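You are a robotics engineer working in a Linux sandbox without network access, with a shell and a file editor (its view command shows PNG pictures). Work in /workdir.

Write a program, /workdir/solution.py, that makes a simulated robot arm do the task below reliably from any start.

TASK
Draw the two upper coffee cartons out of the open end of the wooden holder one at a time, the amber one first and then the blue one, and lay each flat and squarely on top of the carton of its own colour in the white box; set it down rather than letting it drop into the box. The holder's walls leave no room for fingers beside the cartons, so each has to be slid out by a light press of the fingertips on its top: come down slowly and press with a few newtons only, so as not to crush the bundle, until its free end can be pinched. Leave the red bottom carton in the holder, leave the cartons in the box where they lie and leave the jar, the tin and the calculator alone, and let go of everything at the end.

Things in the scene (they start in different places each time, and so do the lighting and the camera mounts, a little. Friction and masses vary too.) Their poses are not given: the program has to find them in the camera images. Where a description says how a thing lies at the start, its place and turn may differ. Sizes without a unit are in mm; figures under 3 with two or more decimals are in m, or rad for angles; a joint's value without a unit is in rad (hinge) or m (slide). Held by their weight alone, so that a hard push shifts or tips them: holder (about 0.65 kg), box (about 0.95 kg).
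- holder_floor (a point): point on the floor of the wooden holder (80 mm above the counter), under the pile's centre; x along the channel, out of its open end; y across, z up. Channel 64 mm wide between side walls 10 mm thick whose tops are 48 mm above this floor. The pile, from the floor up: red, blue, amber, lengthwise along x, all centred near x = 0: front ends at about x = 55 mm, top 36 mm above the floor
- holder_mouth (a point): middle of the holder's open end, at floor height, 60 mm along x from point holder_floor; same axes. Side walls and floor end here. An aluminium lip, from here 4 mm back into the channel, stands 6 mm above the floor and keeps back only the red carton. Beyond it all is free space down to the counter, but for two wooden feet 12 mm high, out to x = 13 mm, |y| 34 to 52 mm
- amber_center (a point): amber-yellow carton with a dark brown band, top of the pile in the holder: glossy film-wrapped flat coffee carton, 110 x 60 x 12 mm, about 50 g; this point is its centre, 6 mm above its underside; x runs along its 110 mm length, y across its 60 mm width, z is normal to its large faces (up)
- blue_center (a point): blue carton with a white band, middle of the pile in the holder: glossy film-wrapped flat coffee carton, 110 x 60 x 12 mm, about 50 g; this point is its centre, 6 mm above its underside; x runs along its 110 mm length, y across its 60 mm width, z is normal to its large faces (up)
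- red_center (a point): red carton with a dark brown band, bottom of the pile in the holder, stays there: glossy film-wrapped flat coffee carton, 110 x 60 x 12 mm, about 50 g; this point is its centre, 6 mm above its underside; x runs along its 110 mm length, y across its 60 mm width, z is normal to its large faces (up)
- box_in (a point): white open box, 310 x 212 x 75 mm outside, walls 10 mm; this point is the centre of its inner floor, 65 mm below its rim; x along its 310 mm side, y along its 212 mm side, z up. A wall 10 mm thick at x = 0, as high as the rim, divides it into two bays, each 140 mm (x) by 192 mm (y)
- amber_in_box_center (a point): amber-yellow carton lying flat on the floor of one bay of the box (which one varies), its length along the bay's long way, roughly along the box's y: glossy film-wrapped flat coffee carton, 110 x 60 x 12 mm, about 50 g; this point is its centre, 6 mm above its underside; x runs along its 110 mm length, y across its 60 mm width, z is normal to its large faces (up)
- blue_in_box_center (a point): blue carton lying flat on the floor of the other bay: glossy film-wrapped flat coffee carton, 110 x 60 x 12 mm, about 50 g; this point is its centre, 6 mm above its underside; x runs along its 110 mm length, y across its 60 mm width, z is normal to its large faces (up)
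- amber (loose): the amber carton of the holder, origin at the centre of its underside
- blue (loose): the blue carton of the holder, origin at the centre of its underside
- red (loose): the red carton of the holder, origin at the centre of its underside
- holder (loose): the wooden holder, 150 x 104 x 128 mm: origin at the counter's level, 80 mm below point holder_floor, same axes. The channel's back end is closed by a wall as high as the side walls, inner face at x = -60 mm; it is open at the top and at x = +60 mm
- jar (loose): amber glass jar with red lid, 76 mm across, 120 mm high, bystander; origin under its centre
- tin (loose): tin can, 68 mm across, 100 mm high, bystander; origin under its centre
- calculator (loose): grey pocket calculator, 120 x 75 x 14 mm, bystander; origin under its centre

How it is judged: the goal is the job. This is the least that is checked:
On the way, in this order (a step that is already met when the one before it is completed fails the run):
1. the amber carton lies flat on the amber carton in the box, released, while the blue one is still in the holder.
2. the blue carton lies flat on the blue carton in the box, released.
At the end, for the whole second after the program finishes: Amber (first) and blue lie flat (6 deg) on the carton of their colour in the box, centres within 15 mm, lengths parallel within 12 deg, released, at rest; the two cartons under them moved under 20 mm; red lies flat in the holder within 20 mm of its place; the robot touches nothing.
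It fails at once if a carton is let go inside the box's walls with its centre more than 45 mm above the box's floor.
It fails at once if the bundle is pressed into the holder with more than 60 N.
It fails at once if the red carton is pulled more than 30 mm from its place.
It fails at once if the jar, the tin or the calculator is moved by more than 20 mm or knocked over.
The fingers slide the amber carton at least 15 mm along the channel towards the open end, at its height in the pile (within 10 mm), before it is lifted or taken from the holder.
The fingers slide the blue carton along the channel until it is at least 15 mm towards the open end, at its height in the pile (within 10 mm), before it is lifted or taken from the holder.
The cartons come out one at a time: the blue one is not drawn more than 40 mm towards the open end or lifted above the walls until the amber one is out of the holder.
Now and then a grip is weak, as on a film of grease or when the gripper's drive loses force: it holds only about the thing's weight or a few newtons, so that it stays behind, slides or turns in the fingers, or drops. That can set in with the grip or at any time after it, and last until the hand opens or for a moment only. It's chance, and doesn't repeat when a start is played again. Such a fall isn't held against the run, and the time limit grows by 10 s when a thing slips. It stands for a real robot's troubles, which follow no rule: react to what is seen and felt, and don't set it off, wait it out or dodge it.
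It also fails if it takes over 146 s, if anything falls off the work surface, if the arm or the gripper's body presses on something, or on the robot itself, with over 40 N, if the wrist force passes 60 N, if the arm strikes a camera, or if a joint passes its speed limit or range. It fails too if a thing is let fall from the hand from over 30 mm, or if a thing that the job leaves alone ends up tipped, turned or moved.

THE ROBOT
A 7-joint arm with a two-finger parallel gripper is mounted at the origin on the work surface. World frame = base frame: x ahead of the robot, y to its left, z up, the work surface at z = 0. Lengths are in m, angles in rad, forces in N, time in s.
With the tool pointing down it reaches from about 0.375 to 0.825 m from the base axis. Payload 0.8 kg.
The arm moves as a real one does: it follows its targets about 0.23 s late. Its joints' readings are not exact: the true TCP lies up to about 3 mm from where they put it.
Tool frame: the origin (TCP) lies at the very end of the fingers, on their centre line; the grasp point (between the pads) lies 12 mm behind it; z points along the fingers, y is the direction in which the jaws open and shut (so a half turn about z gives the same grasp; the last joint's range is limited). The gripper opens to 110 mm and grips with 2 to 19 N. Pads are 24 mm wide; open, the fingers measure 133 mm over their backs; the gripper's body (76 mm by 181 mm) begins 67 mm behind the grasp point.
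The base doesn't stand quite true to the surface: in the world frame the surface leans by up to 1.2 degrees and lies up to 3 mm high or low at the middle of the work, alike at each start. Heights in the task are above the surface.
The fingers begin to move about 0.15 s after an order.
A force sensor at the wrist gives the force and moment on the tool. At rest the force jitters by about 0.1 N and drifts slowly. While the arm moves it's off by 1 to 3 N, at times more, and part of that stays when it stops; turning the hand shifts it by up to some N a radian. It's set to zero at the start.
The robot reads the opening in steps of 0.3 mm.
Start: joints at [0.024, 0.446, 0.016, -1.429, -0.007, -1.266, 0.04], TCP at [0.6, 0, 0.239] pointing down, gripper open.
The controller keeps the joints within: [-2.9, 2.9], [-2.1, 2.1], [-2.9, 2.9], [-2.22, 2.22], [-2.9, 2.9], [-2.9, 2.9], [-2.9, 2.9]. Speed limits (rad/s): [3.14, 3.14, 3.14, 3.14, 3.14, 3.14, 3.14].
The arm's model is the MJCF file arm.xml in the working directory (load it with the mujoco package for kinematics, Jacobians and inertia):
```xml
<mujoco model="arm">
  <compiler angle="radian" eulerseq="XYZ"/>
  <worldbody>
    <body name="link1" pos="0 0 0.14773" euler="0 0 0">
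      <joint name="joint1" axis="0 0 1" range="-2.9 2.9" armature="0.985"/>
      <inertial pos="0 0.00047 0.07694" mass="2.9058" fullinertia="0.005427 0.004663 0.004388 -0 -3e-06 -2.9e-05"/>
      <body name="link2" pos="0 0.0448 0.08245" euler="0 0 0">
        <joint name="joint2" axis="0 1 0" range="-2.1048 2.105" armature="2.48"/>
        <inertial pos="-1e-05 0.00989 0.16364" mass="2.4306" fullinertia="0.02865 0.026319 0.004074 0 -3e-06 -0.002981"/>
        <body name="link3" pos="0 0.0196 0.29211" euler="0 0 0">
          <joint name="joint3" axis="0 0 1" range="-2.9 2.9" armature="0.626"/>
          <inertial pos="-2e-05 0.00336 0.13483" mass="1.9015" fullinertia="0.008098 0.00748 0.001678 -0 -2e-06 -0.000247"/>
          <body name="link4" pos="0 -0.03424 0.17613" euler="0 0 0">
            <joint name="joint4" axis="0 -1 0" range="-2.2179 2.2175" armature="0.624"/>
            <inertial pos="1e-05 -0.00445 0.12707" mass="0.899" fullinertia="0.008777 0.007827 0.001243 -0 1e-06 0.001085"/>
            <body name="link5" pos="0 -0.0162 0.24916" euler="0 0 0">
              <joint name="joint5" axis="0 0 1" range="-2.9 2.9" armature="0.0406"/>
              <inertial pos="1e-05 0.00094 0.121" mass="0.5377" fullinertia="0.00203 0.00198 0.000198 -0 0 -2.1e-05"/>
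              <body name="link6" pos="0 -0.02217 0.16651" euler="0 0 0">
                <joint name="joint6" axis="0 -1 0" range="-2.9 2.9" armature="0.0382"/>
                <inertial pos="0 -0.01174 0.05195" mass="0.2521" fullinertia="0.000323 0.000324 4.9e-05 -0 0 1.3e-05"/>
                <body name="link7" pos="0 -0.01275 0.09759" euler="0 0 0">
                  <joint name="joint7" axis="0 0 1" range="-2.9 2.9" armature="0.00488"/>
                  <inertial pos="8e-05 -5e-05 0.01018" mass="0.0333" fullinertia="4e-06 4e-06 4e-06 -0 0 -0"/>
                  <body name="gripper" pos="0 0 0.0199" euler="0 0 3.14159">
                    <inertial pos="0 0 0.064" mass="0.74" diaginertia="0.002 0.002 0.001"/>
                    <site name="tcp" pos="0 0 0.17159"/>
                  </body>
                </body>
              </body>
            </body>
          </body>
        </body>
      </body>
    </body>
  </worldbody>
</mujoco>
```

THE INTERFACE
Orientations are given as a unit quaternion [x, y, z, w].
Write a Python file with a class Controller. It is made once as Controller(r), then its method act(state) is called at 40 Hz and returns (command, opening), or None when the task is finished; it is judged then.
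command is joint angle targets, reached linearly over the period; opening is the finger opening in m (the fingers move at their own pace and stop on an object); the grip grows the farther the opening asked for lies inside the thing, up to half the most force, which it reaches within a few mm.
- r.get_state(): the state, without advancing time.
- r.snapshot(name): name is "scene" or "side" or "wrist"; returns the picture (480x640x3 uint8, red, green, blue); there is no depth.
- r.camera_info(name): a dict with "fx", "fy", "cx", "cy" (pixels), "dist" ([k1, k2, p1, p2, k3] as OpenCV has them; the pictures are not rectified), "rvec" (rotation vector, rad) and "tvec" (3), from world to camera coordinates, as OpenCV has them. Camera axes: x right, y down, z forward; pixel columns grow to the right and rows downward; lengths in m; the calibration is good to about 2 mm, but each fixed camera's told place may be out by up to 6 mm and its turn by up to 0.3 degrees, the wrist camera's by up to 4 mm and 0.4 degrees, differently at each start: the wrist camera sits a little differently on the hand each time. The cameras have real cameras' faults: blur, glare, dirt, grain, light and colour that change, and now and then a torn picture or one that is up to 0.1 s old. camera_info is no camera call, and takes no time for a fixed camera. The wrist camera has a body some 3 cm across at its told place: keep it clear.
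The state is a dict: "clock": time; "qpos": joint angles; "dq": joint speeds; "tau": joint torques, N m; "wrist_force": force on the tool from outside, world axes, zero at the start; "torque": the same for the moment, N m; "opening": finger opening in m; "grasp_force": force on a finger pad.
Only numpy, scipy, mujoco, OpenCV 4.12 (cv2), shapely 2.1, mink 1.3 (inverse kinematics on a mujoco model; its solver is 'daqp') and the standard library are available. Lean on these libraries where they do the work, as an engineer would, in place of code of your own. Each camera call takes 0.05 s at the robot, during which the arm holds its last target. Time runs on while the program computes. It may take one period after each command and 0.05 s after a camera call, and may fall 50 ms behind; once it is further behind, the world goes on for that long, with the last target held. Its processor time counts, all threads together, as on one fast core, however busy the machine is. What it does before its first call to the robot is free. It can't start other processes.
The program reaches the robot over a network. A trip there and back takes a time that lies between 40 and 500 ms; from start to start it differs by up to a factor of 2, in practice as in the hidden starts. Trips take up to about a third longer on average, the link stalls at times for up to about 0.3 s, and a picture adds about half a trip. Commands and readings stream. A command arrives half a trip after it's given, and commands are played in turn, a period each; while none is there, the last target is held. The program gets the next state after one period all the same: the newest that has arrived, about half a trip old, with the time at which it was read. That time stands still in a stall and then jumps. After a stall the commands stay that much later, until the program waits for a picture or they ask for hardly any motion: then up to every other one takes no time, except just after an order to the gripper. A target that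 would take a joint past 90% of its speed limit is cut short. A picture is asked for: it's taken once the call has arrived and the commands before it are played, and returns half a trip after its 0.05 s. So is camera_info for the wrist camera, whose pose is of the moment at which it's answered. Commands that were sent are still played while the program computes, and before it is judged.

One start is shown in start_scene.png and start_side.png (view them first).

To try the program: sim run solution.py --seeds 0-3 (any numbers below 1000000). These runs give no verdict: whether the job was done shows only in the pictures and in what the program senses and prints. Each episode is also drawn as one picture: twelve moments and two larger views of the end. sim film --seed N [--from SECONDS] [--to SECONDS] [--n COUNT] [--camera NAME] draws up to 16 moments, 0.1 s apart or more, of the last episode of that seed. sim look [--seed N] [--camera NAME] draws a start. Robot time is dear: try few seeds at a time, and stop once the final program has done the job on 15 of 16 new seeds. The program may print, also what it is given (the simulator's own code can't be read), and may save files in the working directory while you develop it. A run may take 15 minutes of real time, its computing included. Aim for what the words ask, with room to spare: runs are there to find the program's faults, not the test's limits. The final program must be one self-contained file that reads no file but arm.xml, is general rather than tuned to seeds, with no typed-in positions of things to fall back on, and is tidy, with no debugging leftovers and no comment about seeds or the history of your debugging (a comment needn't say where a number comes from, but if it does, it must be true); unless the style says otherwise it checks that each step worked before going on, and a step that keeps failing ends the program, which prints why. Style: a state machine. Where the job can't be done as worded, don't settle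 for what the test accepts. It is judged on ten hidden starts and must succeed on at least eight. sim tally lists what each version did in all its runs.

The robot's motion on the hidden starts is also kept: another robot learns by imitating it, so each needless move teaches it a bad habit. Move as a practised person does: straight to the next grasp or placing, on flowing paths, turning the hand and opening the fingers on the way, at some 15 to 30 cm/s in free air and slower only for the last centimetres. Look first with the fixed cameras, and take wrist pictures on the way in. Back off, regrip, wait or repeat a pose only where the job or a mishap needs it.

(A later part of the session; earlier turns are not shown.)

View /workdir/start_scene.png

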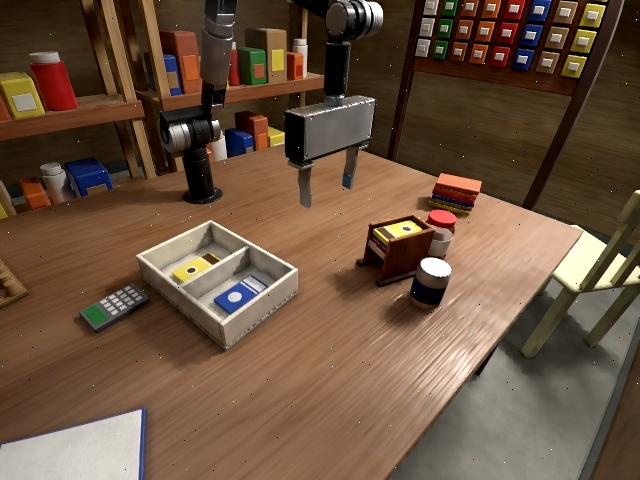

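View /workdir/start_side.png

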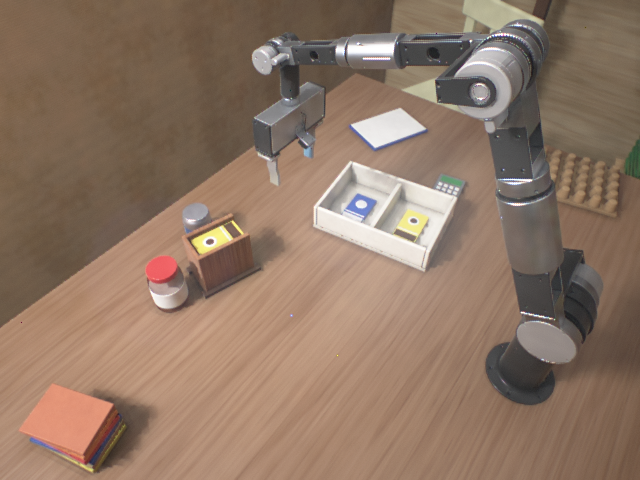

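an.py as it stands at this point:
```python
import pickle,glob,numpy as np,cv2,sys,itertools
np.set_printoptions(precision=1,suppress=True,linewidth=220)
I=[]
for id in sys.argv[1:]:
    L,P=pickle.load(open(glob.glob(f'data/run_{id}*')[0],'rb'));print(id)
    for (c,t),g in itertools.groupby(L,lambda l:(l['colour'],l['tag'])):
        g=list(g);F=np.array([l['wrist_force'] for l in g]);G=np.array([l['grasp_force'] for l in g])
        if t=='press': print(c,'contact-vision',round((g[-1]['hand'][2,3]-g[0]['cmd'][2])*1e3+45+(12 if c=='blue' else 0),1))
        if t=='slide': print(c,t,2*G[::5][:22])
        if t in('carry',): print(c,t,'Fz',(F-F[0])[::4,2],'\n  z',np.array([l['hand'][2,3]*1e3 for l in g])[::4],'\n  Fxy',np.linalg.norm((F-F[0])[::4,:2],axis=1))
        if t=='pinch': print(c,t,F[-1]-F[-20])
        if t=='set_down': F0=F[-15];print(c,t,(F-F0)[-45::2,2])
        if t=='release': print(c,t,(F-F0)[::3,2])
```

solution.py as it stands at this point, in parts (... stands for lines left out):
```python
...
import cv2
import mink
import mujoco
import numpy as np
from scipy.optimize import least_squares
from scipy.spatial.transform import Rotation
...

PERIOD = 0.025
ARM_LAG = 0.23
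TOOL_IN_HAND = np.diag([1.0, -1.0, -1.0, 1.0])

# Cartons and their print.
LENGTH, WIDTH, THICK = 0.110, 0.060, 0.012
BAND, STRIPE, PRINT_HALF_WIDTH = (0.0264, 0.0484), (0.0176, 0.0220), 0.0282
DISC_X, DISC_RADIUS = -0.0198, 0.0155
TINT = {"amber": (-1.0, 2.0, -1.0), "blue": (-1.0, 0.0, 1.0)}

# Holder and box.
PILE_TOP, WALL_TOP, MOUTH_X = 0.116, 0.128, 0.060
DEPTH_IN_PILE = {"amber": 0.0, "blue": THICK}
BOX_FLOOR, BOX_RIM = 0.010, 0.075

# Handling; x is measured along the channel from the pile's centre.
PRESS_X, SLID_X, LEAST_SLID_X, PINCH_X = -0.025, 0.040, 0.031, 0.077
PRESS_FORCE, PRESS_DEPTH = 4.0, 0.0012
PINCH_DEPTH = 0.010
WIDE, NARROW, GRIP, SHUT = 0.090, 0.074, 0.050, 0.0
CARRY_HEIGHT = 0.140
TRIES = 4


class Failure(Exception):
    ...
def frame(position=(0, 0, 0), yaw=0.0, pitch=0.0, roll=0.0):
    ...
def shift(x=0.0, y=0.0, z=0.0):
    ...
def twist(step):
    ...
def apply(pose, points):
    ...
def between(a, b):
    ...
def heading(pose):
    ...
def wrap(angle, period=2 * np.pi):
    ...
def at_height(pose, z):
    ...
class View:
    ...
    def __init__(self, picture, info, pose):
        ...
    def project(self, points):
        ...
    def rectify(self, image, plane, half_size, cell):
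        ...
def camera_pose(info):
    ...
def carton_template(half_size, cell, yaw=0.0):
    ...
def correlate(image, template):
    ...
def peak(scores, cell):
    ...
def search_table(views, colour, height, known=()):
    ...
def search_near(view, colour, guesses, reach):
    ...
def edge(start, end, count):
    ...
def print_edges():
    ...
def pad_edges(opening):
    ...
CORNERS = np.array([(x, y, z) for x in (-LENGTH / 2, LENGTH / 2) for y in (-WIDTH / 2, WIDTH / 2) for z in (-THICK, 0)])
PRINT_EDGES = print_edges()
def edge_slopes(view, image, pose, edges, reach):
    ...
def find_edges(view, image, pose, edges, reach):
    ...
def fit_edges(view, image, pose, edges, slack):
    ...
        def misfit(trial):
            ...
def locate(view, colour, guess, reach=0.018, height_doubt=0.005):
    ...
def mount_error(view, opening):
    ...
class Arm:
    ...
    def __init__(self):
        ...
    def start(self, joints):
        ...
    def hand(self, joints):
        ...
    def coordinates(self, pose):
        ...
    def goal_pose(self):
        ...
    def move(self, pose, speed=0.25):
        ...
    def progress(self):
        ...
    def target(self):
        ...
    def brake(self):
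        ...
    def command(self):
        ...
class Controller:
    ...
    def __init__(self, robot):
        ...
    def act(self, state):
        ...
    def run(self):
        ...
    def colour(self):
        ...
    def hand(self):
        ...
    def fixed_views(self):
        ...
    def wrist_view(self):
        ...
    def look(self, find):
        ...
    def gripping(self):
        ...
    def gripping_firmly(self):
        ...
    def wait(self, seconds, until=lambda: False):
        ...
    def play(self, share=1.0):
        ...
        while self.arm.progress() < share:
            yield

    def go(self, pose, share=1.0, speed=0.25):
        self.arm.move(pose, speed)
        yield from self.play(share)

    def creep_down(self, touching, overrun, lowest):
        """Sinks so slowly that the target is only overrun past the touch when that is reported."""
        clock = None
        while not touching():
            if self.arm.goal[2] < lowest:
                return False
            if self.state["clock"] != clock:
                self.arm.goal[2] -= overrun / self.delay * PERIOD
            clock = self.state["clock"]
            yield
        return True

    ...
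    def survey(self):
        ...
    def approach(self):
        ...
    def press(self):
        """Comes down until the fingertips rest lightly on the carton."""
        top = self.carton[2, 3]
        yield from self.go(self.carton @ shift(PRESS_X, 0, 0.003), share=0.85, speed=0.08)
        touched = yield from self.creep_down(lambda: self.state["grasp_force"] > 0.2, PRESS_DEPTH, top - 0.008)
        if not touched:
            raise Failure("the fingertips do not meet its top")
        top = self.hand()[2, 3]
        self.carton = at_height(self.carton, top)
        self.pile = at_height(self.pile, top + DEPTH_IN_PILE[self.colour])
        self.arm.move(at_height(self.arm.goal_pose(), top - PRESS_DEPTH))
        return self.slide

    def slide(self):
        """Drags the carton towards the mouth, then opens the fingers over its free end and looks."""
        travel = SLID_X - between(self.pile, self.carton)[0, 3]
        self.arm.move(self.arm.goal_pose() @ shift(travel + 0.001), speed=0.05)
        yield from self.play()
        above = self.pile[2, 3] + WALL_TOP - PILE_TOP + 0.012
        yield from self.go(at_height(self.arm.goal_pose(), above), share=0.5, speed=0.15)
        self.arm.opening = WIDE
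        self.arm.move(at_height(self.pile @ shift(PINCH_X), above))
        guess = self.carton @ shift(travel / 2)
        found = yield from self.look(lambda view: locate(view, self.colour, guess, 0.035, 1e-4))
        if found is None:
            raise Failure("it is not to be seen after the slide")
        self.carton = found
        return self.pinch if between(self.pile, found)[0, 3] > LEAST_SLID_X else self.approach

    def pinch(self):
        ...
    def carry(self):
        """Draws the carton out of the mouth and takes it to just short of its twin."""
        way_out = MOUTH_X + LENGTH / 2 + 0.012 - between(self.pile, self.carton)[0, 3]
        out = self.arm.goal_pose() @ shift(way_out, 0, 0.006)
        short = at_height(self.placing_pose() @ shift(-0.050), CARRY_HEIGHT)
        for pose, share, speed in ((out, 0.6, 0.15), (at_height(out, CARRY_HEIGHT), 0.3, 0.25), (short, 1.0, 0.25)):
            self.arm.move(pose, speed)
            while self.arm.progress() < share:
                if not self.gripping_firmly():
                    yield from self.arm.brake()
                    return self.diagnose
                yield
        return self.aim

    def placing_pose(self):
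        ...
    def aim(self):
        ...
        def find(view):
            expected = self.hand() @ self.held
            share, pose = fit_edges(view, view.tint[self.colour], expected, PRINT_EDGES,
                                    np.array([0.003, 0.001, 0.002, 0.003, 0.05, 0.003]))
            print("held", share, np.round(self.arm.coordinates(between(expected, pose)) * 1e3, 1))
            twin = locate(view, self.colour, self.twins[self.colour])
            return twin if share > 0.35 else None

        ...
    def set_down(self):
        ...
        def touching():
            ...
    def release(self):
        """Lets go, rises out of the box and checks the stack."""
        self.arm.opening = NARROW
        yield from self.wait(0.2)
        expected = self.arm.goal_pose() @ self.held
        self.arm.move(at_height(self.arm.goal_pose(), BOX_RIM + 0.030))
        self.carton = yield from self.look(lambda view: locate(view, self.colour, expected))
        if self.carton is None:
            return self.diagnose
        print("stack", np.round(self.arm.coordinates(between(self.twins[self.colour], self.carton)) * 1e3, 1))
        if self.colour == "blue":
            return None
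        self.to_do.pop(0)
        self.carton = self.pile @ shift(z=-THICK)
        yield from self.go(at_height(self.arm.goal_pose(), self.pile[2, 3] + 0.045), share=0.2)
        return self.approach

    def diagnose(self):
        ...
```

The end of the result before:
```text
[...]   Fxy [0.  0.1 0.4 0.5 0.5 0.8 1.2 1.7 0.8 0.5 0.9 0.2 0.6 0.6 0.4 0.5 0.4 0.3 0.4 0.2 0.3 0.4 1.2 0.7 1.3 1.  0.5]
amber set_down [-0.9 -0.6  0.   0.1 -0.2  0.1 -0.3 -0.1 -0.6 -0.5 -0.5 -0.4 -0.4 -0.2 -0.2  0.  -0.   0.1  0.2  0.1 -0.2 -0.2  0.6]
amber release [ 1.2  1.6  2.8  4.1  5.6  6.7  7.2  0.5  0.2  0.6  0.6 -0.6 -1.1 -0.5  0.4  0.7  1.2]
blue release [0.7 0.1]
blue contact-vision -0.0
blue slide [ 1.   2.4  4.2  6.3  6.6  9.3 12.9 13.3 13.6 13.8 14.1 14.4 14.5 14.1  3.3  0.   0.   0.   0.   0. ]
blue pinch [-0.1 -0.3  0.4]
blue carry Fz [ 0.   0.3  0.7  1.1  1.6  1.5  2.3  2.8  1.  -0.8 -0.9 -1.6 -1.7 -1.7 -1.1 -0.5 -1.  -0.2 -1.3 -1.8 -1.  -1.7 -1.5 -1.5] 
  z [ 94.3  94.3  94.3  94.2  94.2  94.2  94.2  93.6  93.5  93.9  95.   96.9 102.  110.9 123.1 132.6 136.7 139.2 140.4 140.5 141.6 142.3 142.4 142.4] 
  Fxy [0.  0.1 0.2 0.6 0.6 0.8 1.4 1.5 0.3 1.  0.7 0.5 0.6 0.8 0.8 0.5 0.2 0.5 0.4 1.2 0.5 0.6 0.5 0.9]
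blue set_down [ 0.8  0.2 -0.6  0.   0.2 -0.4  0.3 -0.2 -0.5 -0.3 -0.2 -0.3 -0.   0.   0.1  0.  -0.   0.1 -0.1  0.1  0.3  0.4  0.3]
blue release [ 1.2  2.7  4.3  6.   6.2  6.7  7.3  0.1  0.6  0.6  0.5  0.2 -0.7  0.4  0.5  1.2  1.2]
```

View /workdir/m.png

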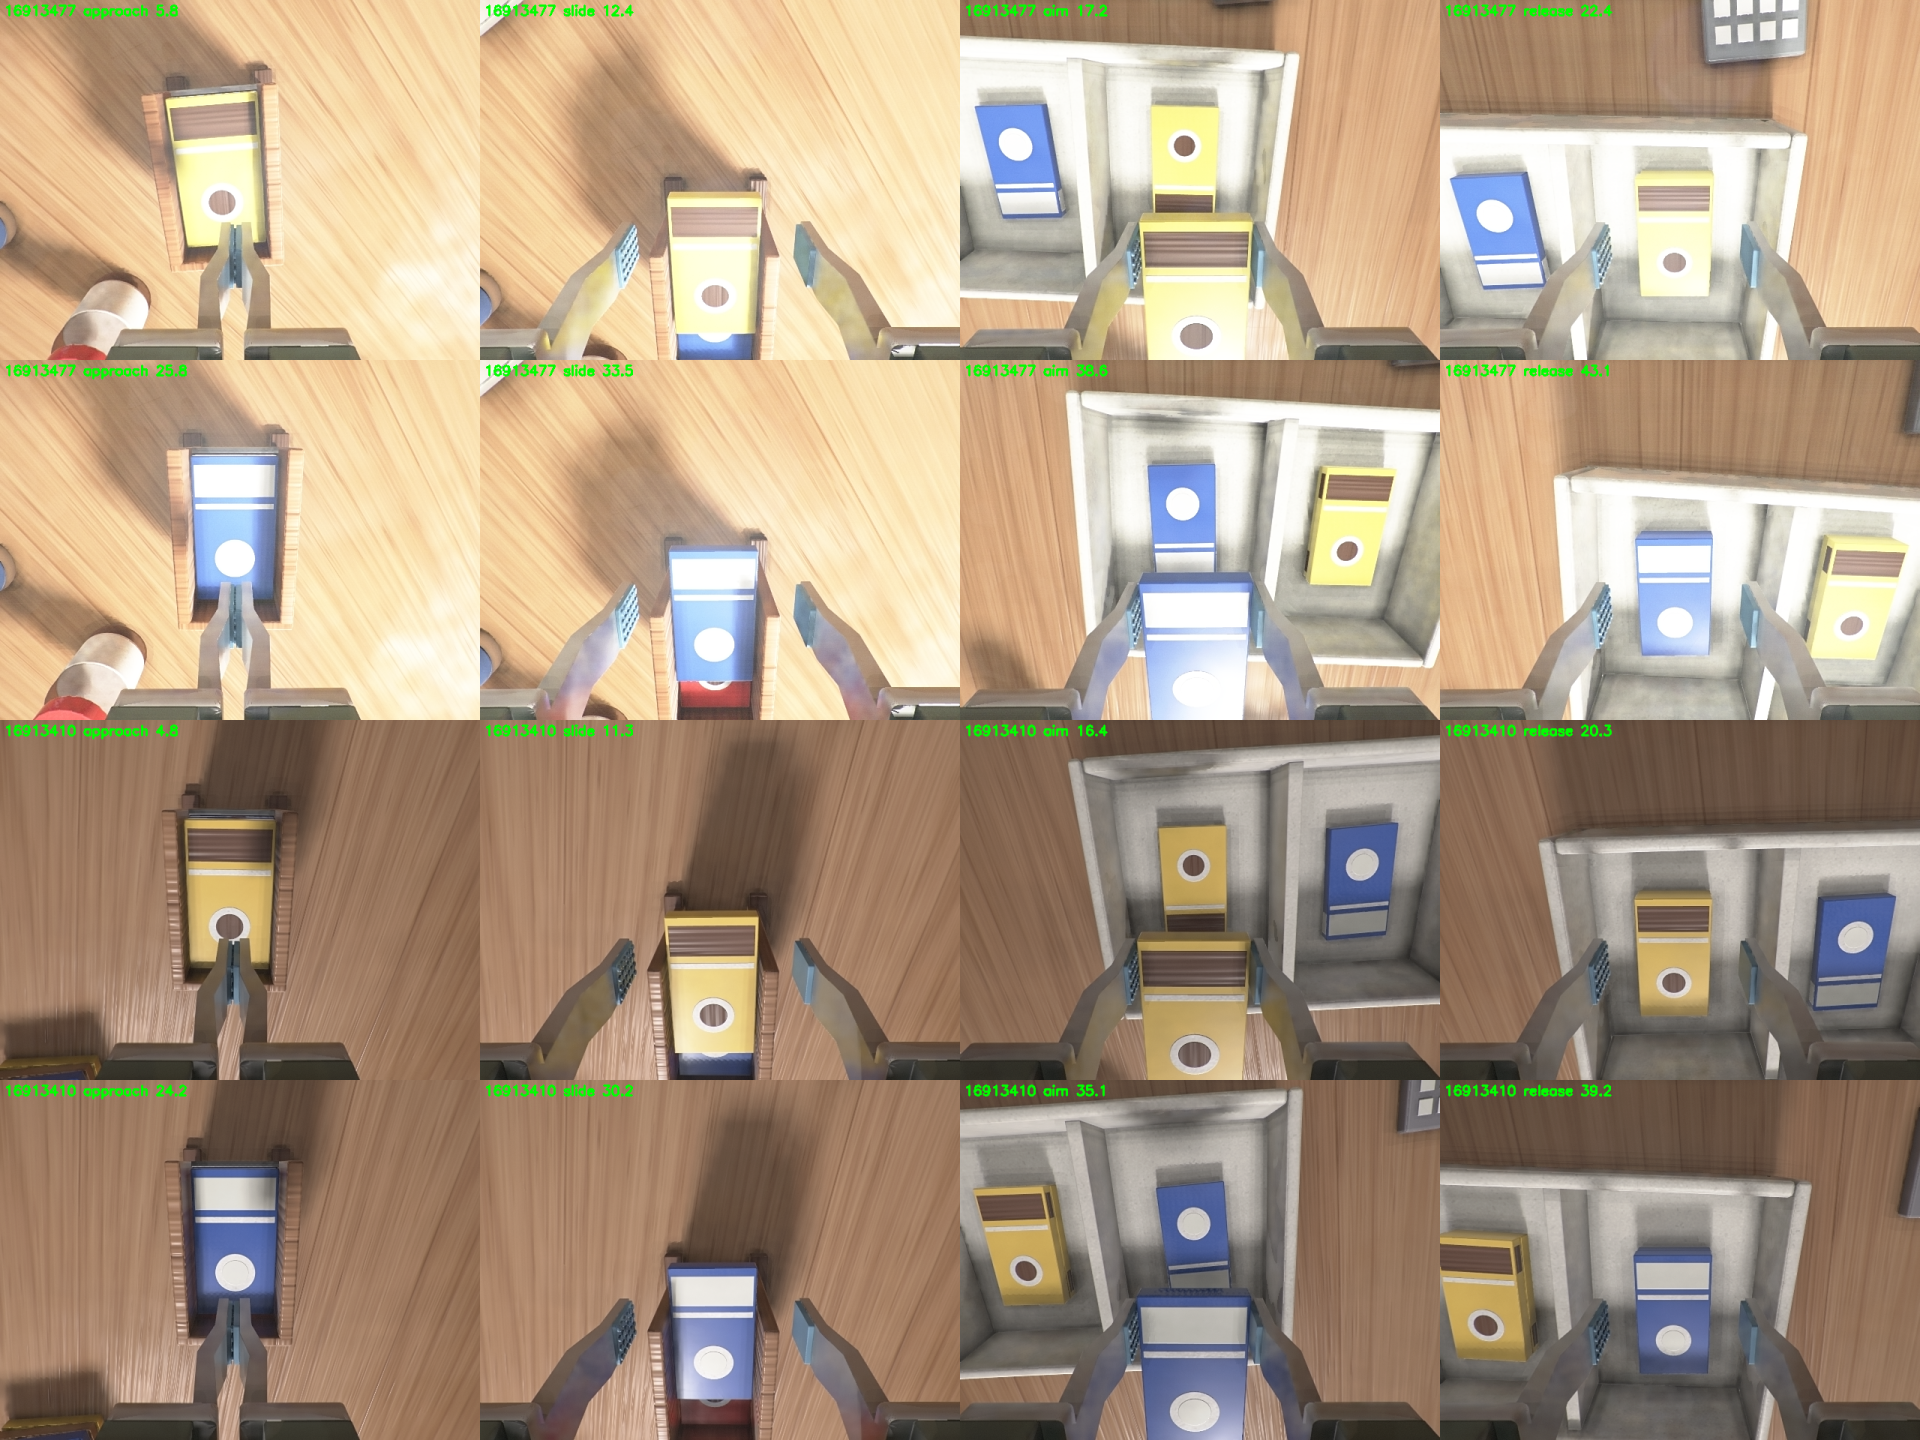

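```bash
cd /workdir; cat > t5.py <<'E'
import pickle,glob,numpy as np,mujoco
np.set_printoptions(precision=2,suppress=True,linewidth=220)
m=mujoco.MjModel.from_xml_path('arm.xml');d=mujoco.MjData(m)
L,P=pickle.load(open(sorted(glob.glob('data/exp_*'))[1],'rb'))
t=np.array([l['clock'] for l in L]);Q=np.array([l['qc'] for l in L])
for i,l in enumerate(L):
    if l['tag'] in('press','hold','ease','drag','up') and i%5==0 and 20<l['clock']<27.5:
        d.qpos[:]=l['qpos'];mujoco.mj_forward(m,d);J=np.zeros((3,7));mujoco.mj_jacSite(m,d,J,None,0)
        print(l['tag'][:4],f"{l['clock']:.2f} e",(Q[i-30]-l['qpos'])*1e3,'tau',l['tau']-d.qfrc_bias,'ext',-J.T@(l['wrist_force']-[1.3,4,.3]),round(2*l['grasp_force'],1))
print(J)
E
python t5.py
```

```text
pres 20.07 e [-0.17  0.01  0.07 -0.03 -0.03  0.04  0.03] tau [ 0.53  5.43 -1.26 -2.59 -0.6   0.37  0.15] ext [-0.01 -0.04 -0.01  0.04 -0.01  0.01  0.  ] 0.0
pres 20.18 e [-0.16  0.07  0.08 -0.07 -0.05  0.13  0.04] tau [ 0.48  5.43 -1.24 -2.59 -0.61  0.37  0.15] ext [-0.04  0.02 -0.03  0.   -0.01  0.01 -0.  ] 0.0
pres 20.32 e [-0.15  0.02  0.08 -0.01 -0.07  0.03  0.07] tau [ 0.41  5.43 -1.23 -2.59 -0.63  0.37  0.16] ext [ 0.06 -0.08  0.05  0.02  0.02 -0.01  0.  ] 0.0
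pres 20.45 e [-0.15  0.01  0.07 -0.02 -0.06  0.04  0.05] tau [ 0.34  5.43 -1.2  -2.59 -0.64  0.38  0.15] ext [-0.1   0.03 -0.1  -0.12 -0.03 -0.07  0.  ] 0.0
pres 20.57 e [-0.16 -0.01  0.06 -0.01 -0.05  0.04 -0.15] tau [ 0.27  5.44 -1.19 -2.58 -0.64  0.38  0.13] ext [ 0.02  0.09  0.02 -0.1   0.01 -0.04  0.  ] 0.0
pres 20.70 e [-0.18  0.06  0.04 -0.08  0.06  0.13 -0.18] tau [ 0.21  5.59 -1.18 -2.68 -0.59  0.43  0.11] ext [-0.25  0.43 -0.19 -0.21 -0.08  0.02  0.  ] 0.8
pres 20.82 e [-0.16  0.41  0.05 -0.4   0.09  0.35 -0.18] tau [ 0.14  6.57 -1.16 -2.95 -0.58  0.51  0.11] ext [ 0.06  0.67  0.12 -0.22  0.05  0.11  0.  ] 1.0
hold 20.94 e [-0.17  0.71  0.08 -0.8   0.1   0.73 -0.19] tau [ 0.08  7.28 -1.15 -3.28 -0.57  0.71  0.1 ] ext [-0.04  1.89  0.17 -0.62  0.05  0.3   0.  ] 3.1
hold 21.07 e [-0.15  1.02  0.05 -1.21  0.27  0.74 -0.2 ] tau [ 0.02  8.33 -1.13 -3.78 -0.48  0.84  0.09] ext [-0.25  2.96  0.09 -0.97  0.01  0.47  0.  ] 4.9
hold 21.20 e [-0.14  1.33  0.08 -1.59  0.27  0.93 -0.22] tau [ 0.    9.15 -1.14 -4.11 -0.47  0.95  0.09] ext [-0.14  3.86  0.28 -1.27  0.08  0.61  0.  ] 6.2
hold 21.32 e [-0.14  1.69  0.09 -1.97  0.3   1.13 -0.21] tau [ 0.    9.66 -1.14 -4.3  -0.47  1.02  0.09] ext [ 0.06  4.5   0.52 -1.56  0.19  0.66  0.  ] 7.1
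hold 21.45 e [-0.14  2.01  0.06 -2.33  0.41  1.31 -0.22] tau [ 0.01 10.19 -1.13 -4.49 -0.41  1.08  0.1 ] ext [-0.15  5.    0.39 -1.76  0.13  0.71 -0.  ] 7.9
hold 21.57 e [-0.16  2.37  0.07 -2.69  0.44  1.57 -0.24] tau [ 0.01 10.52 -1.14 -4.63 -0.42  1.11  0.1 ] ext [-0.1   5.35  0.46 -1.87  0.16  0.77 -0.  ] 8.5
hold 21.70 e [-0.13  2.5   0.11 -2.82  0.45  1.59 -0.24] tau [ 0.02 10.62 -1.14 -4.67 -0.41  1.12  0.09] ext [-0.19  5.53  0.4  -1.94  0.13  0.79  0.  ] 8.6
hold 21.82 e [-0.13  2.53  0.08 -2.82  0.45  1.52 -0.24] tau [-0.   10.65 -1.13 -4.68 -0.41  1.13  0.08] ext [-0.17  5.58  0.42 -2.05  0.14  0.73 -0.  ] 8.7
hold 21.94 e [-0.14  2.52  0.09 -2.83  0.44  1.48 -0.24] tau [ 0.01 10.66 -1.13 -4.69 -0.41  1.14  0.09] ext [-0.18  5.68  0.41 -2.08  0.14  0.75 -0.  ] 8.7
ease 22.07 e [-0.14  2.51  0.08 -2.81  0.46  1.49 -0.23] tau [ 0.01 10.67 -1.13 -4.69 -0.42  1.13  0.09] ext [-0.11  5.65  0.48 -2.08  0.17  0.74 -0.  ] 8.7
ease 22.19 e [-0.14  2.52  0.08 -2.83  0.45  1.5  -0.25] tau [ 0.01 10.68 -1.13 -4.7  -0.4   1.14  0.09] ext [-0.18  5.64  0.41 -2.08  0.14  0.73 -0.  ] 8.7
ease 22.32 e [-0.14  2.52  0.09 -2.83  0.44  1.49 -0.25] tau [ 0.   10.68 -1.14 -4.68 -0.41  1.14  0.09] ext [-0.17  5.69  0.44 -2.01  0.15  0.81  0.  ] 8.7
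ease 22.45 e [-0.16  2.5   0.1  -2.83  0.44  1.48 -0.24] tau [ 0.01 10.67 -1.14 -4.69 -0.42  1.14  0.09] ext [-0.3   5.57  0.3  -2.03  0.09  0.74 -0.  ] 8.7
ease 22.56 e [-0.16  2.51  0.08 -2.83  0.46  1.47 -0.22] tau [ 0.01 10.67 -1.14 -4.69 -0.41  1.14  0.09] ext [-0.21  5.59  0.39 -1.96  0.12  0.8   0.  ] 8.7
ease 22.69 e [-0.14  2.53  0.08 -2.83  0.44  1.46 -0.24] tau [ 0.01 10.65 -1.13 -4.69 -0.41  1.13  0.09] ext [-0.2   5.54  0.39 -1.98  0.13  0.76 -0.  ] 8.7
ease 22.82 e [-0.15  2.49  0.08 -2.8   0.46  1.44 -0.24] tau [ 0.01 10.5  -1.14 -4.64 -0.41  1.09  0.09] ext [-0.19  5.51  0.41 -1.89  0.13  0.81  0.  ] 8.7
ease 22.95 e [-0.11  2.36  0.08 -2.69  0.47  1.18 -0.24] tau [ 0.   10.31 -1.14 -4.59 -0.41  1.01  0.09] ext [-0.26  5.59  0.34 -2.04  0.11  0.74  0.  ] 8.7
ease 23.07 e [-0.12  2.24  0.08 -2.59  0.46  0.96 -0.22] tau [ 0.01 10.11 -1.13 -4.52 -0.41  0.92  0.09] ext [-0.21  5.61  0.39 -1.97  0.12  0.8  -0.  ] 8.7
ease 23.20 e [-0.15  2.12  0.08 -2.45  0.46  0.71 -0.25] tau [ 0.01  9.92 -1.13 -4.46 -0.41  0.83  0.1 ] ext [-0.13  5.61  0.46 -2.04  0.16  0.75 -0.  ] 8.7
ease 23.32 e [-0.13  2.    0.09 -2.35  0.45  0.48 -0.24] tau [ 0.01  9.72 -1.14 -4.39 -0.41  0.74  0.09] ext [-0.24  5.62  0.36 -2.03  0.12  0.76 -0.  ] 8.7
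ease 23.45 e [-0.15  1.88  0.09 -2.24  0.45  0.25 -0.24] tau [-0.    9.52 -1.13 -4.34 -0.41  0.64  0.08] ext [-0.12  5.67  0.48 -2.04  0.17  0.77 -0.  ] 8.7
ease 23.57 e [-0.14  1.74  0.11 -2.14  0.47  0.03 -0.23] tau [ 0.    9.32 -1.13 -4.27 -0.41  0.56  0.1 ] ext [-0.08  5.59  0.5  -2.02  0.18  0.75  0.  ] 8.7
ease 23.70 e [-0.13  1.61  0.1  -2.03  0.47 -0.23 -0.25] tau [ 0.    9.12 -1.14 -4.2  -0.41  0.46  0.1 ] ext [-0.27  5.63  0.33 -2.07  0.11  0.74  0.  ] 8.7
ease 23.82 e [-0.16  1.51  0.1  -1.91  0.48 -0.47 -0.25] tau [ 0.    8.93 -1.13 -4.14 -0.4   0.36  0.09] ext [-0.24  5.66  0.37 -2.01  0.11  0.79 -0.  ] 8.7
ease 23.95 e [-0.15  1.4   0.1  -1.8   0.47 -0.68 -0.25] tau [ 0.01  8.73 -1.13 -4.08 -0.41  0.29  0.09] ext [-0.23  5.57  0.36 -2.07  0.12  0.71  0.  ] 8.6
drag 24.07 e [-0.14  1.25  0.1  -1.71  0.46 -0.89 -0.26] tau [-0.    8.53 -1.12 -4.01 -0.41  0.23  0.09] ext [-0.14  5.51  0.42 -2.13  0.16  0.65 -0.  ] 8.4
drag 24.20 e [-0.14  1.13  0.1  -1.62  0.48 -1.09 -0.22] tau [ 0.01  8.32 -1.12 -3.95 -0.4   0.15  0.09] ext [-0.17  5.31  0.36 -2.13  0.14  0.57 -0.  ] 8.3
drag 24.31 e [-0.18  0.98  0.1  -1.51  0.49 -1.31 -0.24] tau [ 0.    8.16 -1.13 -3.89 -0.41  0.09  0.09] ext [-0.19  5.37  0.33 -2.28  0.14  0.49  0.  ] 8.1
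drag 24.45 e [-0.15  0.85  0.09 -1.4   0.48 -1.52 -0.24] tau [-0.01  7.92 -1.13 -3.83 -0.41  0.01  0.09] ext [-0.24  5.26  0.27 -2.32  0.12  0.42 -0.  ] 8.0
drag 24.57 e [-0.15  0.72  0.1  -1.29  0.48 -1.72 -0.23] tau [ 0.    7.73 -1.12 -3.76 -0.41 -0.06  0.09] ext [-0.19  5.14  0.3  -2.28  0.14  0.4   0.  ] 7.8
drag 24.70 e [-0.14  0.6   0.1  -1.19  0.5  -1.94 -0.23] tau [-0.02  7.56 -1.11 -3.72 -0.4  -0.13  0.09] ext [-0.22  5.2   0.24 -2.53  0.14  0.25  0.  ] 7.7
drag 24.82 e [-0.14  0.51  0.12 -1.1   0.49 -2.1  -0.24] tau [-0.37  7.22 -1.13 -3.84 -0.41 -0.14  0.07] ext [-0.13  5.18  0.32 -2.56  0.18  0.22 -0.  ] 7.7
drag 24.94 e [-0.62  0.28  0.1  -1.53  0.49 -1.92 -0.71] tau [-1.72  6.08 -1.12 -4.46 -0.4  -0.   -0.02] ext [-0.17  5.09  0.28 -2.48  0.16  0.24  0.  ] 7.7
drag 25.07 e [-2.38 -0.74 -0.07 -3.33  0.18 -1.19 -2.28] tau [-3.79  3.46 -1.11 -5.68 -0.4   0.37 -0.18] ext [-1.8   6.08 -1.12 -3.27 -0.42  0.07 -0.  ] 9.3
drag 25.20 e [-4.41 -2.06 -0.13 -5.71  0.12 -1.31 -2.  ] tau [-4.73  2.04 -1.1  -6.86 -0.4   0.28 -0.17] ext [-2.45  7.29 -1.67 -4.33 -0.59 -0.2  -0.  ] 11.2
drag 25.32 e [-5.53 -2.4  -0.13 -6.49  0.09 -1.31 -2.18] tau [-4.95  2.31 -1.1  -6.87 -0.39  0.25 -0.16] ext [-2.29  7.09 -1.53 -4.08 -0.55 -0.1   0.  ] 11.2
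drag 25.45 e [-6.16 -2.56 -0.11 -6.92  0.09 -1.09 -2.6 ] tau [-4.87  2.48 -1.09 -6.87 -0.39  0.28 -0.17] ext [-2.75  7.1  -1.95 -4.14 -0.72 -0.14  0.  ] 11.4
drag 25.57 e [-6.66 -2.72 -0.1  -7.34  0.12 -0.82 -3.11] tau [-4.84  2.66 -1.08 -6.85 -0.37  0.31 -0.17] ext [-2.5   7.35 -1.72 -4.34 -0.61 -0.18  0.  ] 11.6
drag 25.70 e [-7.1  -2.78 -0.07 -7.67  0.12 -0.6  -3.62] tau [-4.79  2.84 -1.07 -6.84 -0.37  0.34 -0.17] ext [-2.6   7.66 -1.81 -4.59 -0.63 -0.23  0.  ] 11.8
drag 25.82 e [-7.42 -2.8  -0.06 -7.87  0.11 -0.42 -3.96] tau [-4.75  2.98 -1.06 -6.82 -0.37  0.35 -0.17] ext [-2.58  7.67 -1.78 -4.52 -0.63 -0.17  0.  ] 12.0
drag 25.93 e [-8.17 -3.04 -0.05 -8.41  0.15 -0.13 -4.78] tau [-4.72  3.07 -1.05 -6.82 -0.37  0.37 -0.17] ext [-2.83  7.69 -1.98 -4.38 -0.74 -0.06  0.  ] 12.1
drag 26.06 e [-7.81 -2.82 -0.04 -8.08  0.14 -0.25 -4.4 ] tau [-4.73  3.12 -1.05 -6.8  -0.36  0.38 -0.17] ext [-2.91  7.58 -2.08 -4.39 -0.77 -0.11  0.  ] 12.2
drag 26.19 e [-7.18 -2.5  -0.04 -7.6   0.12 -0.47 -3.74] tau [-4.8   3.09 -1.04 -6.84 -0.36  0.38 -0.16] ext [-2.82  7.72 -2.   -4.56 -0.72 -0.17  0.  ] 12.2
up 26.32 e [-6.66 -2.28 -0.05 -7.18  0.15 -0.68 -3.15] tau [-4.89  3.06 -1.05 -6.85 -0.36  0.38 -0.17] ext [-2.86  7.64 -2.03 -4.43 -0.75 -0.12  0.  ] 12.2
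up 26.45 e [-6.48 -2.18 -0.05 -7.01  0.14 -0.76 -2.86] tau [-4.92  3.05 -1.04 -6.87 -0.35  0.38 -0.17] ext [-2.85  7.58 -2.02 -4.35 -0.75 -0.08  0.  ] 12.2
up 26.57 e [-6.42 -2.16 -0.04 -6.98  0.12 -0.8  -2.8 ] tau [-4.93  3.04 -1.04 -6.87 -0.35  0.37 -0.17] ext [-2.81  7.63 -1.99 -4.42 -0.73 -0.11  0.  ] 12.2
up 26.70 e [-6.42 -2.16 -0.05 -6.95  0.11 -0.82 -2.78] tau [-4.93  3.04 -1.05 -6.87 -0.36  0.37 -0.17] ext [-2.9   7.51 -2.07 -4.33 -0.77 -0.1   0.  ] 12.2
up 26.81 e [-6.42 -2.14 -0.04 -6.95  0.14 -0.83 -2.77] tau [-4.94  3.03 -1.04 -6.87 -0.35  0.36 -0.17] ext [-2.91  7.61 -2.07 -4.37 -0.77 -0.08 -0.  ] 12.2
up 26.94 e [-6.39 -2.1  -0.05 -6.91  0.12 -0.86 -2.75] tau [-4.95  2.24 -1.04 -6.58 -0.34  0.13 -0.18] ext [-2.87  6.9  -2.1  -4.1  -0.78 -0.17 -0.  ] 11.1
up 27.07 e [-5.05 -2.76  0.17 -5.57  0.5   0.09 -2.3 ] tau [-2.47 -3.84 -1.01 -4.1  -0.34 -0.64 -0.12] ext [-0.64  1.71 -0.5  -1.35 -0.15 -0.27  0.  ] 2.6
up 27.19 e [-2.67 -5.62  0.27  1.58  0.59  0.4  -1.5 ] tau [-1.94 -7.13 -0.89 -0.1  -0.2  -0.38 -0.13] ext [-0.34 -0.28 -0.34  0.07 -0.14 -0.07 -0.  ] 0.0
up 27.32 e [-0.84 -4.57  0.42  9.41  0.73 -2.37 -0.86] tau [-2.   -4.85 -0.73  3.44 -0.01 -0.3  -0.13] ext [-0.12 -0.16 -0.13 -0.05 -0.05 -0.09 -0.  ] 0.0
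up 27.44 e [-0.14 -3.72  0.5   7.82  0.83 -5.73 -0.54] tau [-2.07 -3.93 -0.6   2.38  0.15 -0.36 -0.14] ext [ 0.14 -0.39  0.11  0.36  0.03  0.09  0.  ] 0.0
[[-0.08 -0.1  -0.02  0.47 -0.06  0.29  0.  ]
 [ 0.64 -0.01  0.58  0.07  0.25  0.05  0.  ]
 [ 0.   -0.65 -0.05  0.37 -0.03 -0.   -0.  ]]
```

```bash
cd /workdir; cat > ba.py <<'E'
import solution as S
from solution import *
import pickle,glob,itertools
from scipy.sparse import lil_matrix
np.set_printoptions(precision=2,suppress=True,linewidth=160)
obs=[];objs=[];touch=[];runs=0
def add(run,key,p,col,guess,mount):
    v=View(p['im'],p['info'],p['hand']@mount);Q=locate(v,col,guess)
    if Q is None: return
    sh,Q2=fit_edges(v,v.tint[col],Q,PRINT_EDGES,np.array([.005,.005,.005,.03,.03,.1]))
    if sh<.7: return
    rows,px,n,o=find_edges(v,v.tint[col],Q2,PRINT_EDGES,2)
    idx=[np.argmin(abs(PRINT_EDGES-r).sum(1)) for r in rows]
    keys=[k for k,_ in objs]
    if (run,key) not in keys: objs.append(((run,key),Q));keys.append((run,key))
    obs.append((run,keys.index((run,key)),p['hand'],mount,v.K,np.array(idx),px,n))
for f in sorted(glob.glob('data/run_*'))[:10]:
    L,P=pickle.load(open(f,'rb'));W=[p for p in P if p['name']=='wrist'];M=W[-1]['mount'];tw=W[-1]['twins']
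    for p in W:
        if p['tag'] in('survey','aim','release'):
            for c in tw:
                done=(c=='amber' and p['colour']=='blue') or (c==p['colour'] and p['tag']=='release')
                add(runs,c+('top' if done else ''),p,c,tw[c]@frame((0,0,.012),np.pi) if done else tw[c],M)
        if p['tag']=='survey': add(runs,'pamber',p,'amber',W[2]['pile'],M)
        if p['tag']=='approach': add(runs,'p'+p['colour'],p,p['colour'],p['carton'],M)
    for (c,t),g in itertools.groupby(L,lambda l:(l['colour'],l['tag'])):
        g=list(g)
        if t=='press': touch.append(((runs,'p'+c),g[-1]['hand'][2,3]))
        if t=='set_down': touch.append(((runs,c),g[-1]['hand'][2,3]-.002))
    runs+=1
keys=[k for k,_ in objs];print(len(obs),len(objs))
NG=14
def model(g):
    E=PRINT_EDGES[:,:3].copy()
    for k in range(4):E[12*k:12*k+12,0]+=g[k]
    c=np.array([DISC_X,0,0]);E[48:]=c+(E[48:]-c)*(1+g[5]/DISC_RADIUS)+[g[4],0,0];return E
def res(x):
    x=x*1e-3;g=x[:NG];R=x[NG:NG+6*runs].reshape(-1,6);O=x[NG+6*runs:].reshape(-1,4);E=model(g);out=[]
    lean=twist([0,0,0,g[6],g[7],0]);PP=[shift(*(Q[:3,3]+o[:3]))@lean@frame(yaw=heading(Q)+o[3]) for (_,Q),o in zip(objs,O)]
    for r,k,H,M,K,idx,px,n in obs:
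        C=H@shift(0,0,.012)@twist(R[r]+np.r_[g[11:14],g[8:11]])@shift(0,0,-.012)@M
        h=apply(K@np.linalg.inv(C)[:3]@PP[k],E[idx]);out.append(np.sum((h[:,:2]/h[:,2:]-px)*n,1)*.5)
    out+=[(R/[.0005,.0005,.0005,.003,.003,.003]).ravel()*.3,g[:6]/.0005*.3,[(g[1]+g[0]+g[4]*0)/.0002]]
    out.append([(PP[keys.index(k)][2,3]-z)/.0005*.3 for k,z in touch if k in keys])
    out.append([(PP[i][2,3]-PP[keys.index((r,k[:-3]))][2,3]-.012)/.0003*.3 for i,(r,k) in enumerate(keys) if k.endswith('top') and (r,k[:-3]) in keys])
    return np.concatenate(out)
x0=np.zeros(NG+6*runs+4*len(objs));r=least_squares(res,x0,loss='soft_l1',f_scale=.3,max_nfev=15);x=r.x
print('print',x[:6],'lean',x[6:8],'rot',x[8:11],'trans',x[11:14],np.std(res(x0)),np.std(r.fun));print(x[NG:NG+6*runs].reshape(-1,6))
T=np.array([[*objs[keys.index(k)][1][:2,3],z-{'pamber':.116,'pblue':.104}.get(k[1],.022)] for k,z in touch if k in keys]);c=np.linalg.lstsq(np.c_[T[:,:2]-[.55,0],np.ones(len(T))],T[:,2],rcond=None)[0];print('touch plane',c*1e3)
E
python ba.py
```

```text
47 23
print [-0.14 -0.15 -0.46 -0.65 -0.77 -0.54] lean [-7.71  1.71] rot [-6.24  1.09  7.32] trans [-0.3   0.09 -1.22] 1.4320001868338024 0.2811968241317815
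[[ -1.31  -0.47   0.16   1.37  -3.59   3.43]
 [  0.05   0.38  -0.23  -2.47  -0.57  -0.67]
 [  1.61   1.38  -0.08 -10.25   3.59   2.29]
 [ -0.11  -0.95   0.08   5.45   1.27   0.65]]
touch plane [ -8.18 -11.15   1.9 ]
```

```bash
cd /workdir; python - <<'E'
s=open('solution.py').read()
s=s.replace("(0.0264, 0.0484), (0.0176, 0.0220)","(0.0263, 0.0483), (0.0171, 0.0214)").replace("-0.0198, 0.0155","-0.0205, 0.0150")
s=s.replace("PRESS_FORCE, PRESS_DEPTH = 4.0, 0.0012","PRESS_DEPTH = 0.0005")
s=s.replace("def creep_down(self, touching, overrun, lowest):","def creep_down(self, touching, overrun, lowest, drift=(0, 0)):")
s=s.replace("self.arm.goal[2] -= overrun / self.delay * PERIOD","self.arm.goal[:3] += np.r_[drift, -1] * overrun / self.delay * PERIOD")
a=s.index("        top = self.carton[2, 3]\n");b=s.index("        if not touched:\n            raise Failure(\"the fingertips")
s=s[:a]+'''        spot = self.carton @ shift(PRESS_X)
        outward = spot[:2, 3] / np.linalg.norm(spot[:2, 3])
        drift = 1.2 * outward * np.sign(outward @ (self.carton @ shift(SLID_X / 2))[:2, 0])
        gap = 0.0022 if self.colour == "amber" else 0.0012
        yield from self.go(shift(*-drift * 0.010, 0.010) @ spot, share=0.55, speed=0.1)
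        yield from self.go(shift(*-drift * gap, gap) @ spot, share=0.8, speed=0.04)
        touched = yield from self.creep_down(lambda: self.state["grasp_force"] > 0.2, 0.0009, spot[2, 3] - 0.008, drift)
'''+s[b:]
s=s.replace("        self.arm.move(at_height(self.arm.goal_pose(), top - PRESS_DEPTH))\n","")
s=s.replace("self.arm.move(self.arm.goal_pose() @ shift(travel + 0.001), speed=0.05)","self.arm.move(at_height(self.arm.goal_pose() @ shift(travel + 0.002), self.carton[2, 3] - PRESS_DEPTH), speed=0.05)")
s=s.replace('''        out = self.arm.goal_pose() @ shift(way_out, 0, 0.006)
''','''        eased = self.arm.goal_pose() @ shift(z=0.004)
        out = eased @ shift(way_out)
''').replace("in ((out, 0.6","in ((eased, 0.5, 0.25), (out, 0.6")
s=s.replace('print("held", share, np.round(self.arm.coordinates(between(expected, pose)) * 1e3, 1))','print("held", share, np.round(self.arm.coordinates(between(expected, pose)) * 1e3, 1).tolist())').replace("self.carton)) * 1e3, 1))","self.carton)) * 1e3, 1).tolist())")
s=s.replace("        self.carton = found\n","        self.carton = found\n        print('slid', between(self.pile, found)[:3, 3].round(4))\n")
open('solution.py','w').write(s)
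E
cat > inj1.py <<'E'
class Controller(Controller):
    n=0
    def inject(s,out):
        if s.tag=='carry' and s.colour=='blue':
            s.n+=1
        k=int(s.id.split('_')[1])
        if s.n>45+k%30:
            if s.tag=='carry' and not hasattr(s,'t0'): s.t0=1;print('inject at',s.n,k%2)
            return out[0],(.0599 if k%2 else .0596)+(min(s.n-45-k%30,30)*2e-5 if k%2 else 0)
        return out
E
python mkdev.py inj1.py; sim run dev.py --seeds 6-9 | tee out.txt; python an.py $(awk '/ id /{print $2}' out.txt) | grep -v -e Fxy -e release -e set_down
```

```text
seed 6: ran (40.88 s, 0.42 s of it while the program computed)
  peaks (forces smoothed over 0.04 s; joint_speed as a share of its limit): {'wrist_N': 10.15, 'joint_speed': 0.73}
  printed:
    id 17221287_9
    slid [0.0246 0.0014 0.    ]
    slid [ 0.0411 -0.0003  0.    ]
    held 0.975 [-0.2, -0.4, 0.3, -0.5, 7.3, -0.6]
    set True -0.000756713526210033
    stack [-0.9, -0.7, 13.2, 3139.1, 0.0, -0.0]
    slid [ 0.0406 -0.0023 -0.012 ]
    Stopped at the blue carton: slip.
    survey@0.0 approach@1.5 press@4.3 slide@5.9 approach@8.9 press@10.4 slide@13.7 pinch@16.2 carry@17.8 aim@20.3 set_down@21.2 release@23.9 approach@25.8 press@29.1 slide@31.9 pinch@34.9 carry@36.6 diagnose@37.0
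seed 7: ran (40.04 s, 0.53 s of it while the program computed)
  peaks (forces smoothed over 0.04 s; joint_speed as a share of its limit): {'wrist_N': 10.99, 'joint_speed': 0.81}
  printed:
    id 17221802_55
    slid [ 0.042  -0.      0.0001]
    held 0.9875 [0.1, -0.1, 0.1, -0.6, 13.9, -0.6]
    set True 0.001351358710324796
    stack [-2.2, -0.9, 16.7, 3135.8, 0.0, -0.0]
    slid [ 0.0422 -0.0006 -0.012 ]
    inject at 71 1
    held 0.0 [0.0, 0.0, 0.0, 0.0, 0.0, -0.0]
    held 0.0 [-0.0, -0.0, -0.0, -0.0, 0.0, 0.0]
    Stopped at the blue carton: slip.
    survey@0.0 approach@1.8 press@5.0 slide@8.1 pinch@11.1 carry@12.9 aim@15.2 set_down@16.2 release@18.6 approach@20.5 press@23.9 slide@27.1 pinch@30.1 carry@31.8 aim@34.1 diagnose@35.7
seed 8: ran (17.14 s, 0.42 s of it while the program computed)
  peaks (forces smoothed over 0.04 s; joint_speed as a share of its limit): {'wrist_N': 6.0, 'joint_speed': 0.77}
  printed:
    id 17221919_94
    slid [0.0399 0.0005 0.    ]
    Stopped at the amber carton: slip.
    survey@0.0 approach@1.5 press@4.5 slide@7.5 pinch@10.4 carry@11.9 diagnose@13.0
seed 9: ran (16.74 s, 0.23 s of it while the program computed)
  peaks (forces smoothed over 0.04 s; joint_speed as a share of its limit): {'wrist_N': 5.62, 'joint_speed': 0.73}
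  printed:
    id 17221841_29
    slid [ 0.0422 -0.0008  0.    ]
    Stopped at the amber carton: slip.
    survey@0.0 approach@1.3 press@4.2 slide@7.3 pinch@10.2 carry@11.7 diagnose@13.0
seed 6 drawn, picture: /workdir/pics/film_22_6.png
seed 7 drawn, picture: /workdir/pics/film_22_7.png
seed 8 drawn, picture: /workdir/pics/film_22_8.png
seed 9 drawn, picture: /workdir/pics/film_22_9.png
4 run
17221287_9
amber contact-vision -0.0
amber slide [1.1 0.  0.  0.  0.  0.  0.  0.  0.  0.5 1.4 2.4 3.3 4.2 0.5 0.  0.  0.  0.  0. ]
amber contact-vision 0.4
amber slide [0.5 1.  1.8 2.6 3.5 4.  5.3 5.2 5.1 5.  3.1 0.  0.  0.  0.  0. ]
amber pinch [-0.2  0.3  0.3]
amber carry Fz [ 0.   0.   0.1  0.1  0.1 -0.  -0.5  0.2  0.6 -0.5  0.1 -0.9 -0.5 -0.7 -0.7 -1.2 -0.5 -0.2  0.3  0.2 -1.3 -0.7  0.2 -0.3  0.3] 
  z [106.3 106.3 106.3 106.3 106.3 106.3 106.3 106.4 106.4 107.3 108.7 109.6 109.9 110.7 113.7 120.1 129.4 137.6 141.  141.  141.3 141.6 141.7 141.7 141.7] 
blue contact-vision -0.3
blue slide [0.5 1.1 1.8 2.7 3.6 4.5 5.7 6.  6.  5.9 5.9 5.9 5.9 5.8 1.  0.  0.  0.  0.  0. ]
blue pinch [ 0.  -0.1  0. ]
blue carry Fz [ 0.   0.1 -0.2 -0.3 -0.1] 
  z [94.2 94.2 94.2 94.2 94.2] 
17221802_55
amber contact-vision -0.1
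amber slide [0.4 0.9 1.6 2.5 3.4 4.4 5.5 5.7 5.7 5.7 5.7 5.7 5.7 5.7 5.  0.  0.  0.  0.  0. ]
amber pinch [0.1 0.5 0.4]
amber carry Fz [ 0.   1.3  1.7  2.1  2.3  2.6  2.6  1.7  1.8 -0.6 -0.9 -0.9 -0.5 -0.4 -0.5 -1.3 -1.6 -1.2 -0.6 -0.   0.5  0.2  0.  -0.6] 
  z [106.3 106.2 106.2 106.2 106.2 106.2 106.2 106.2 106.2 107.1 108.2 109.  109.4 109.8 111.9 118.1 125.8 133.5 138.3 140.  140.6 140.8 140.9 141. ] 
blue contact-vision 0.0
blue slide [0.4 0.9 1.6 2.5 3.5 4.6 5.6 5.8 5.8 5.7 5.7 5.7 5.7 5.7 4.1 0.  0.  0.  0.  0. ]
blue pinch [-0. -0. -0.]
blue carry Fz [ 0.   0.5  0.4  1.1  1.4  1.5  0.9 -0.   0.5 -0.8 -1.2 -0.8 -0.4 -0.5 -1.4 -1.6 -1.6 -1.  -0.5 -0.9 -0.  -2.2 -1.6] 
  z [ 94.2  94.1  94.1  94.1  94.1  94.1  94.1  94.1  94.1  95.1  96.6  97.2  97.5  97.8  99.9 105.8 115.9 126.3 133.4 138.2 140.4 141.1 141.3] 
17221919_94
amber contact-vision 0.1
amber slide [0.4 1.  1.8 2.8 3.7 4.7 5.5 5.7 5.5 5.4 5.3 5.1 5.  5.3 2.2 0.  0.  0.  0.  0. ]
amber pinch [ 0.5 -0.8  0.1]
amber carry Fz [ 0.   0.3  0.5  0.4  0.5  0.4  0.2  0.5  0.8 -0.4 -0.6] 
  z [106.4 106.3 106.3 106.3 106.3 106.4 106.4 106.4 106.4 107.2 108.7] 
17221841_29
amber contact-vision -0.1
amber slide [0.5 1.1 1.8 2.7 3.6 4.8 5.4 5.4 5.3 5.3 5.3 5.3 5.3 4.9 0.  0.  0.  0.  0.  0. ]
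amber pinch [ 0.4 -0.2  0.4]
amber carry Fz [ 0.   0.2  0.1  0.  -0.1 -0.1 -0.4 -0.1 -0.9 -1.  -0.9 -1.6 -1.2 -1.2] 
  z [106.1 106.1 106.1 106.1 106.1 106.1 106.1 106.1 106.4 107.5 108.6 109.1 109.7 111.4]
```

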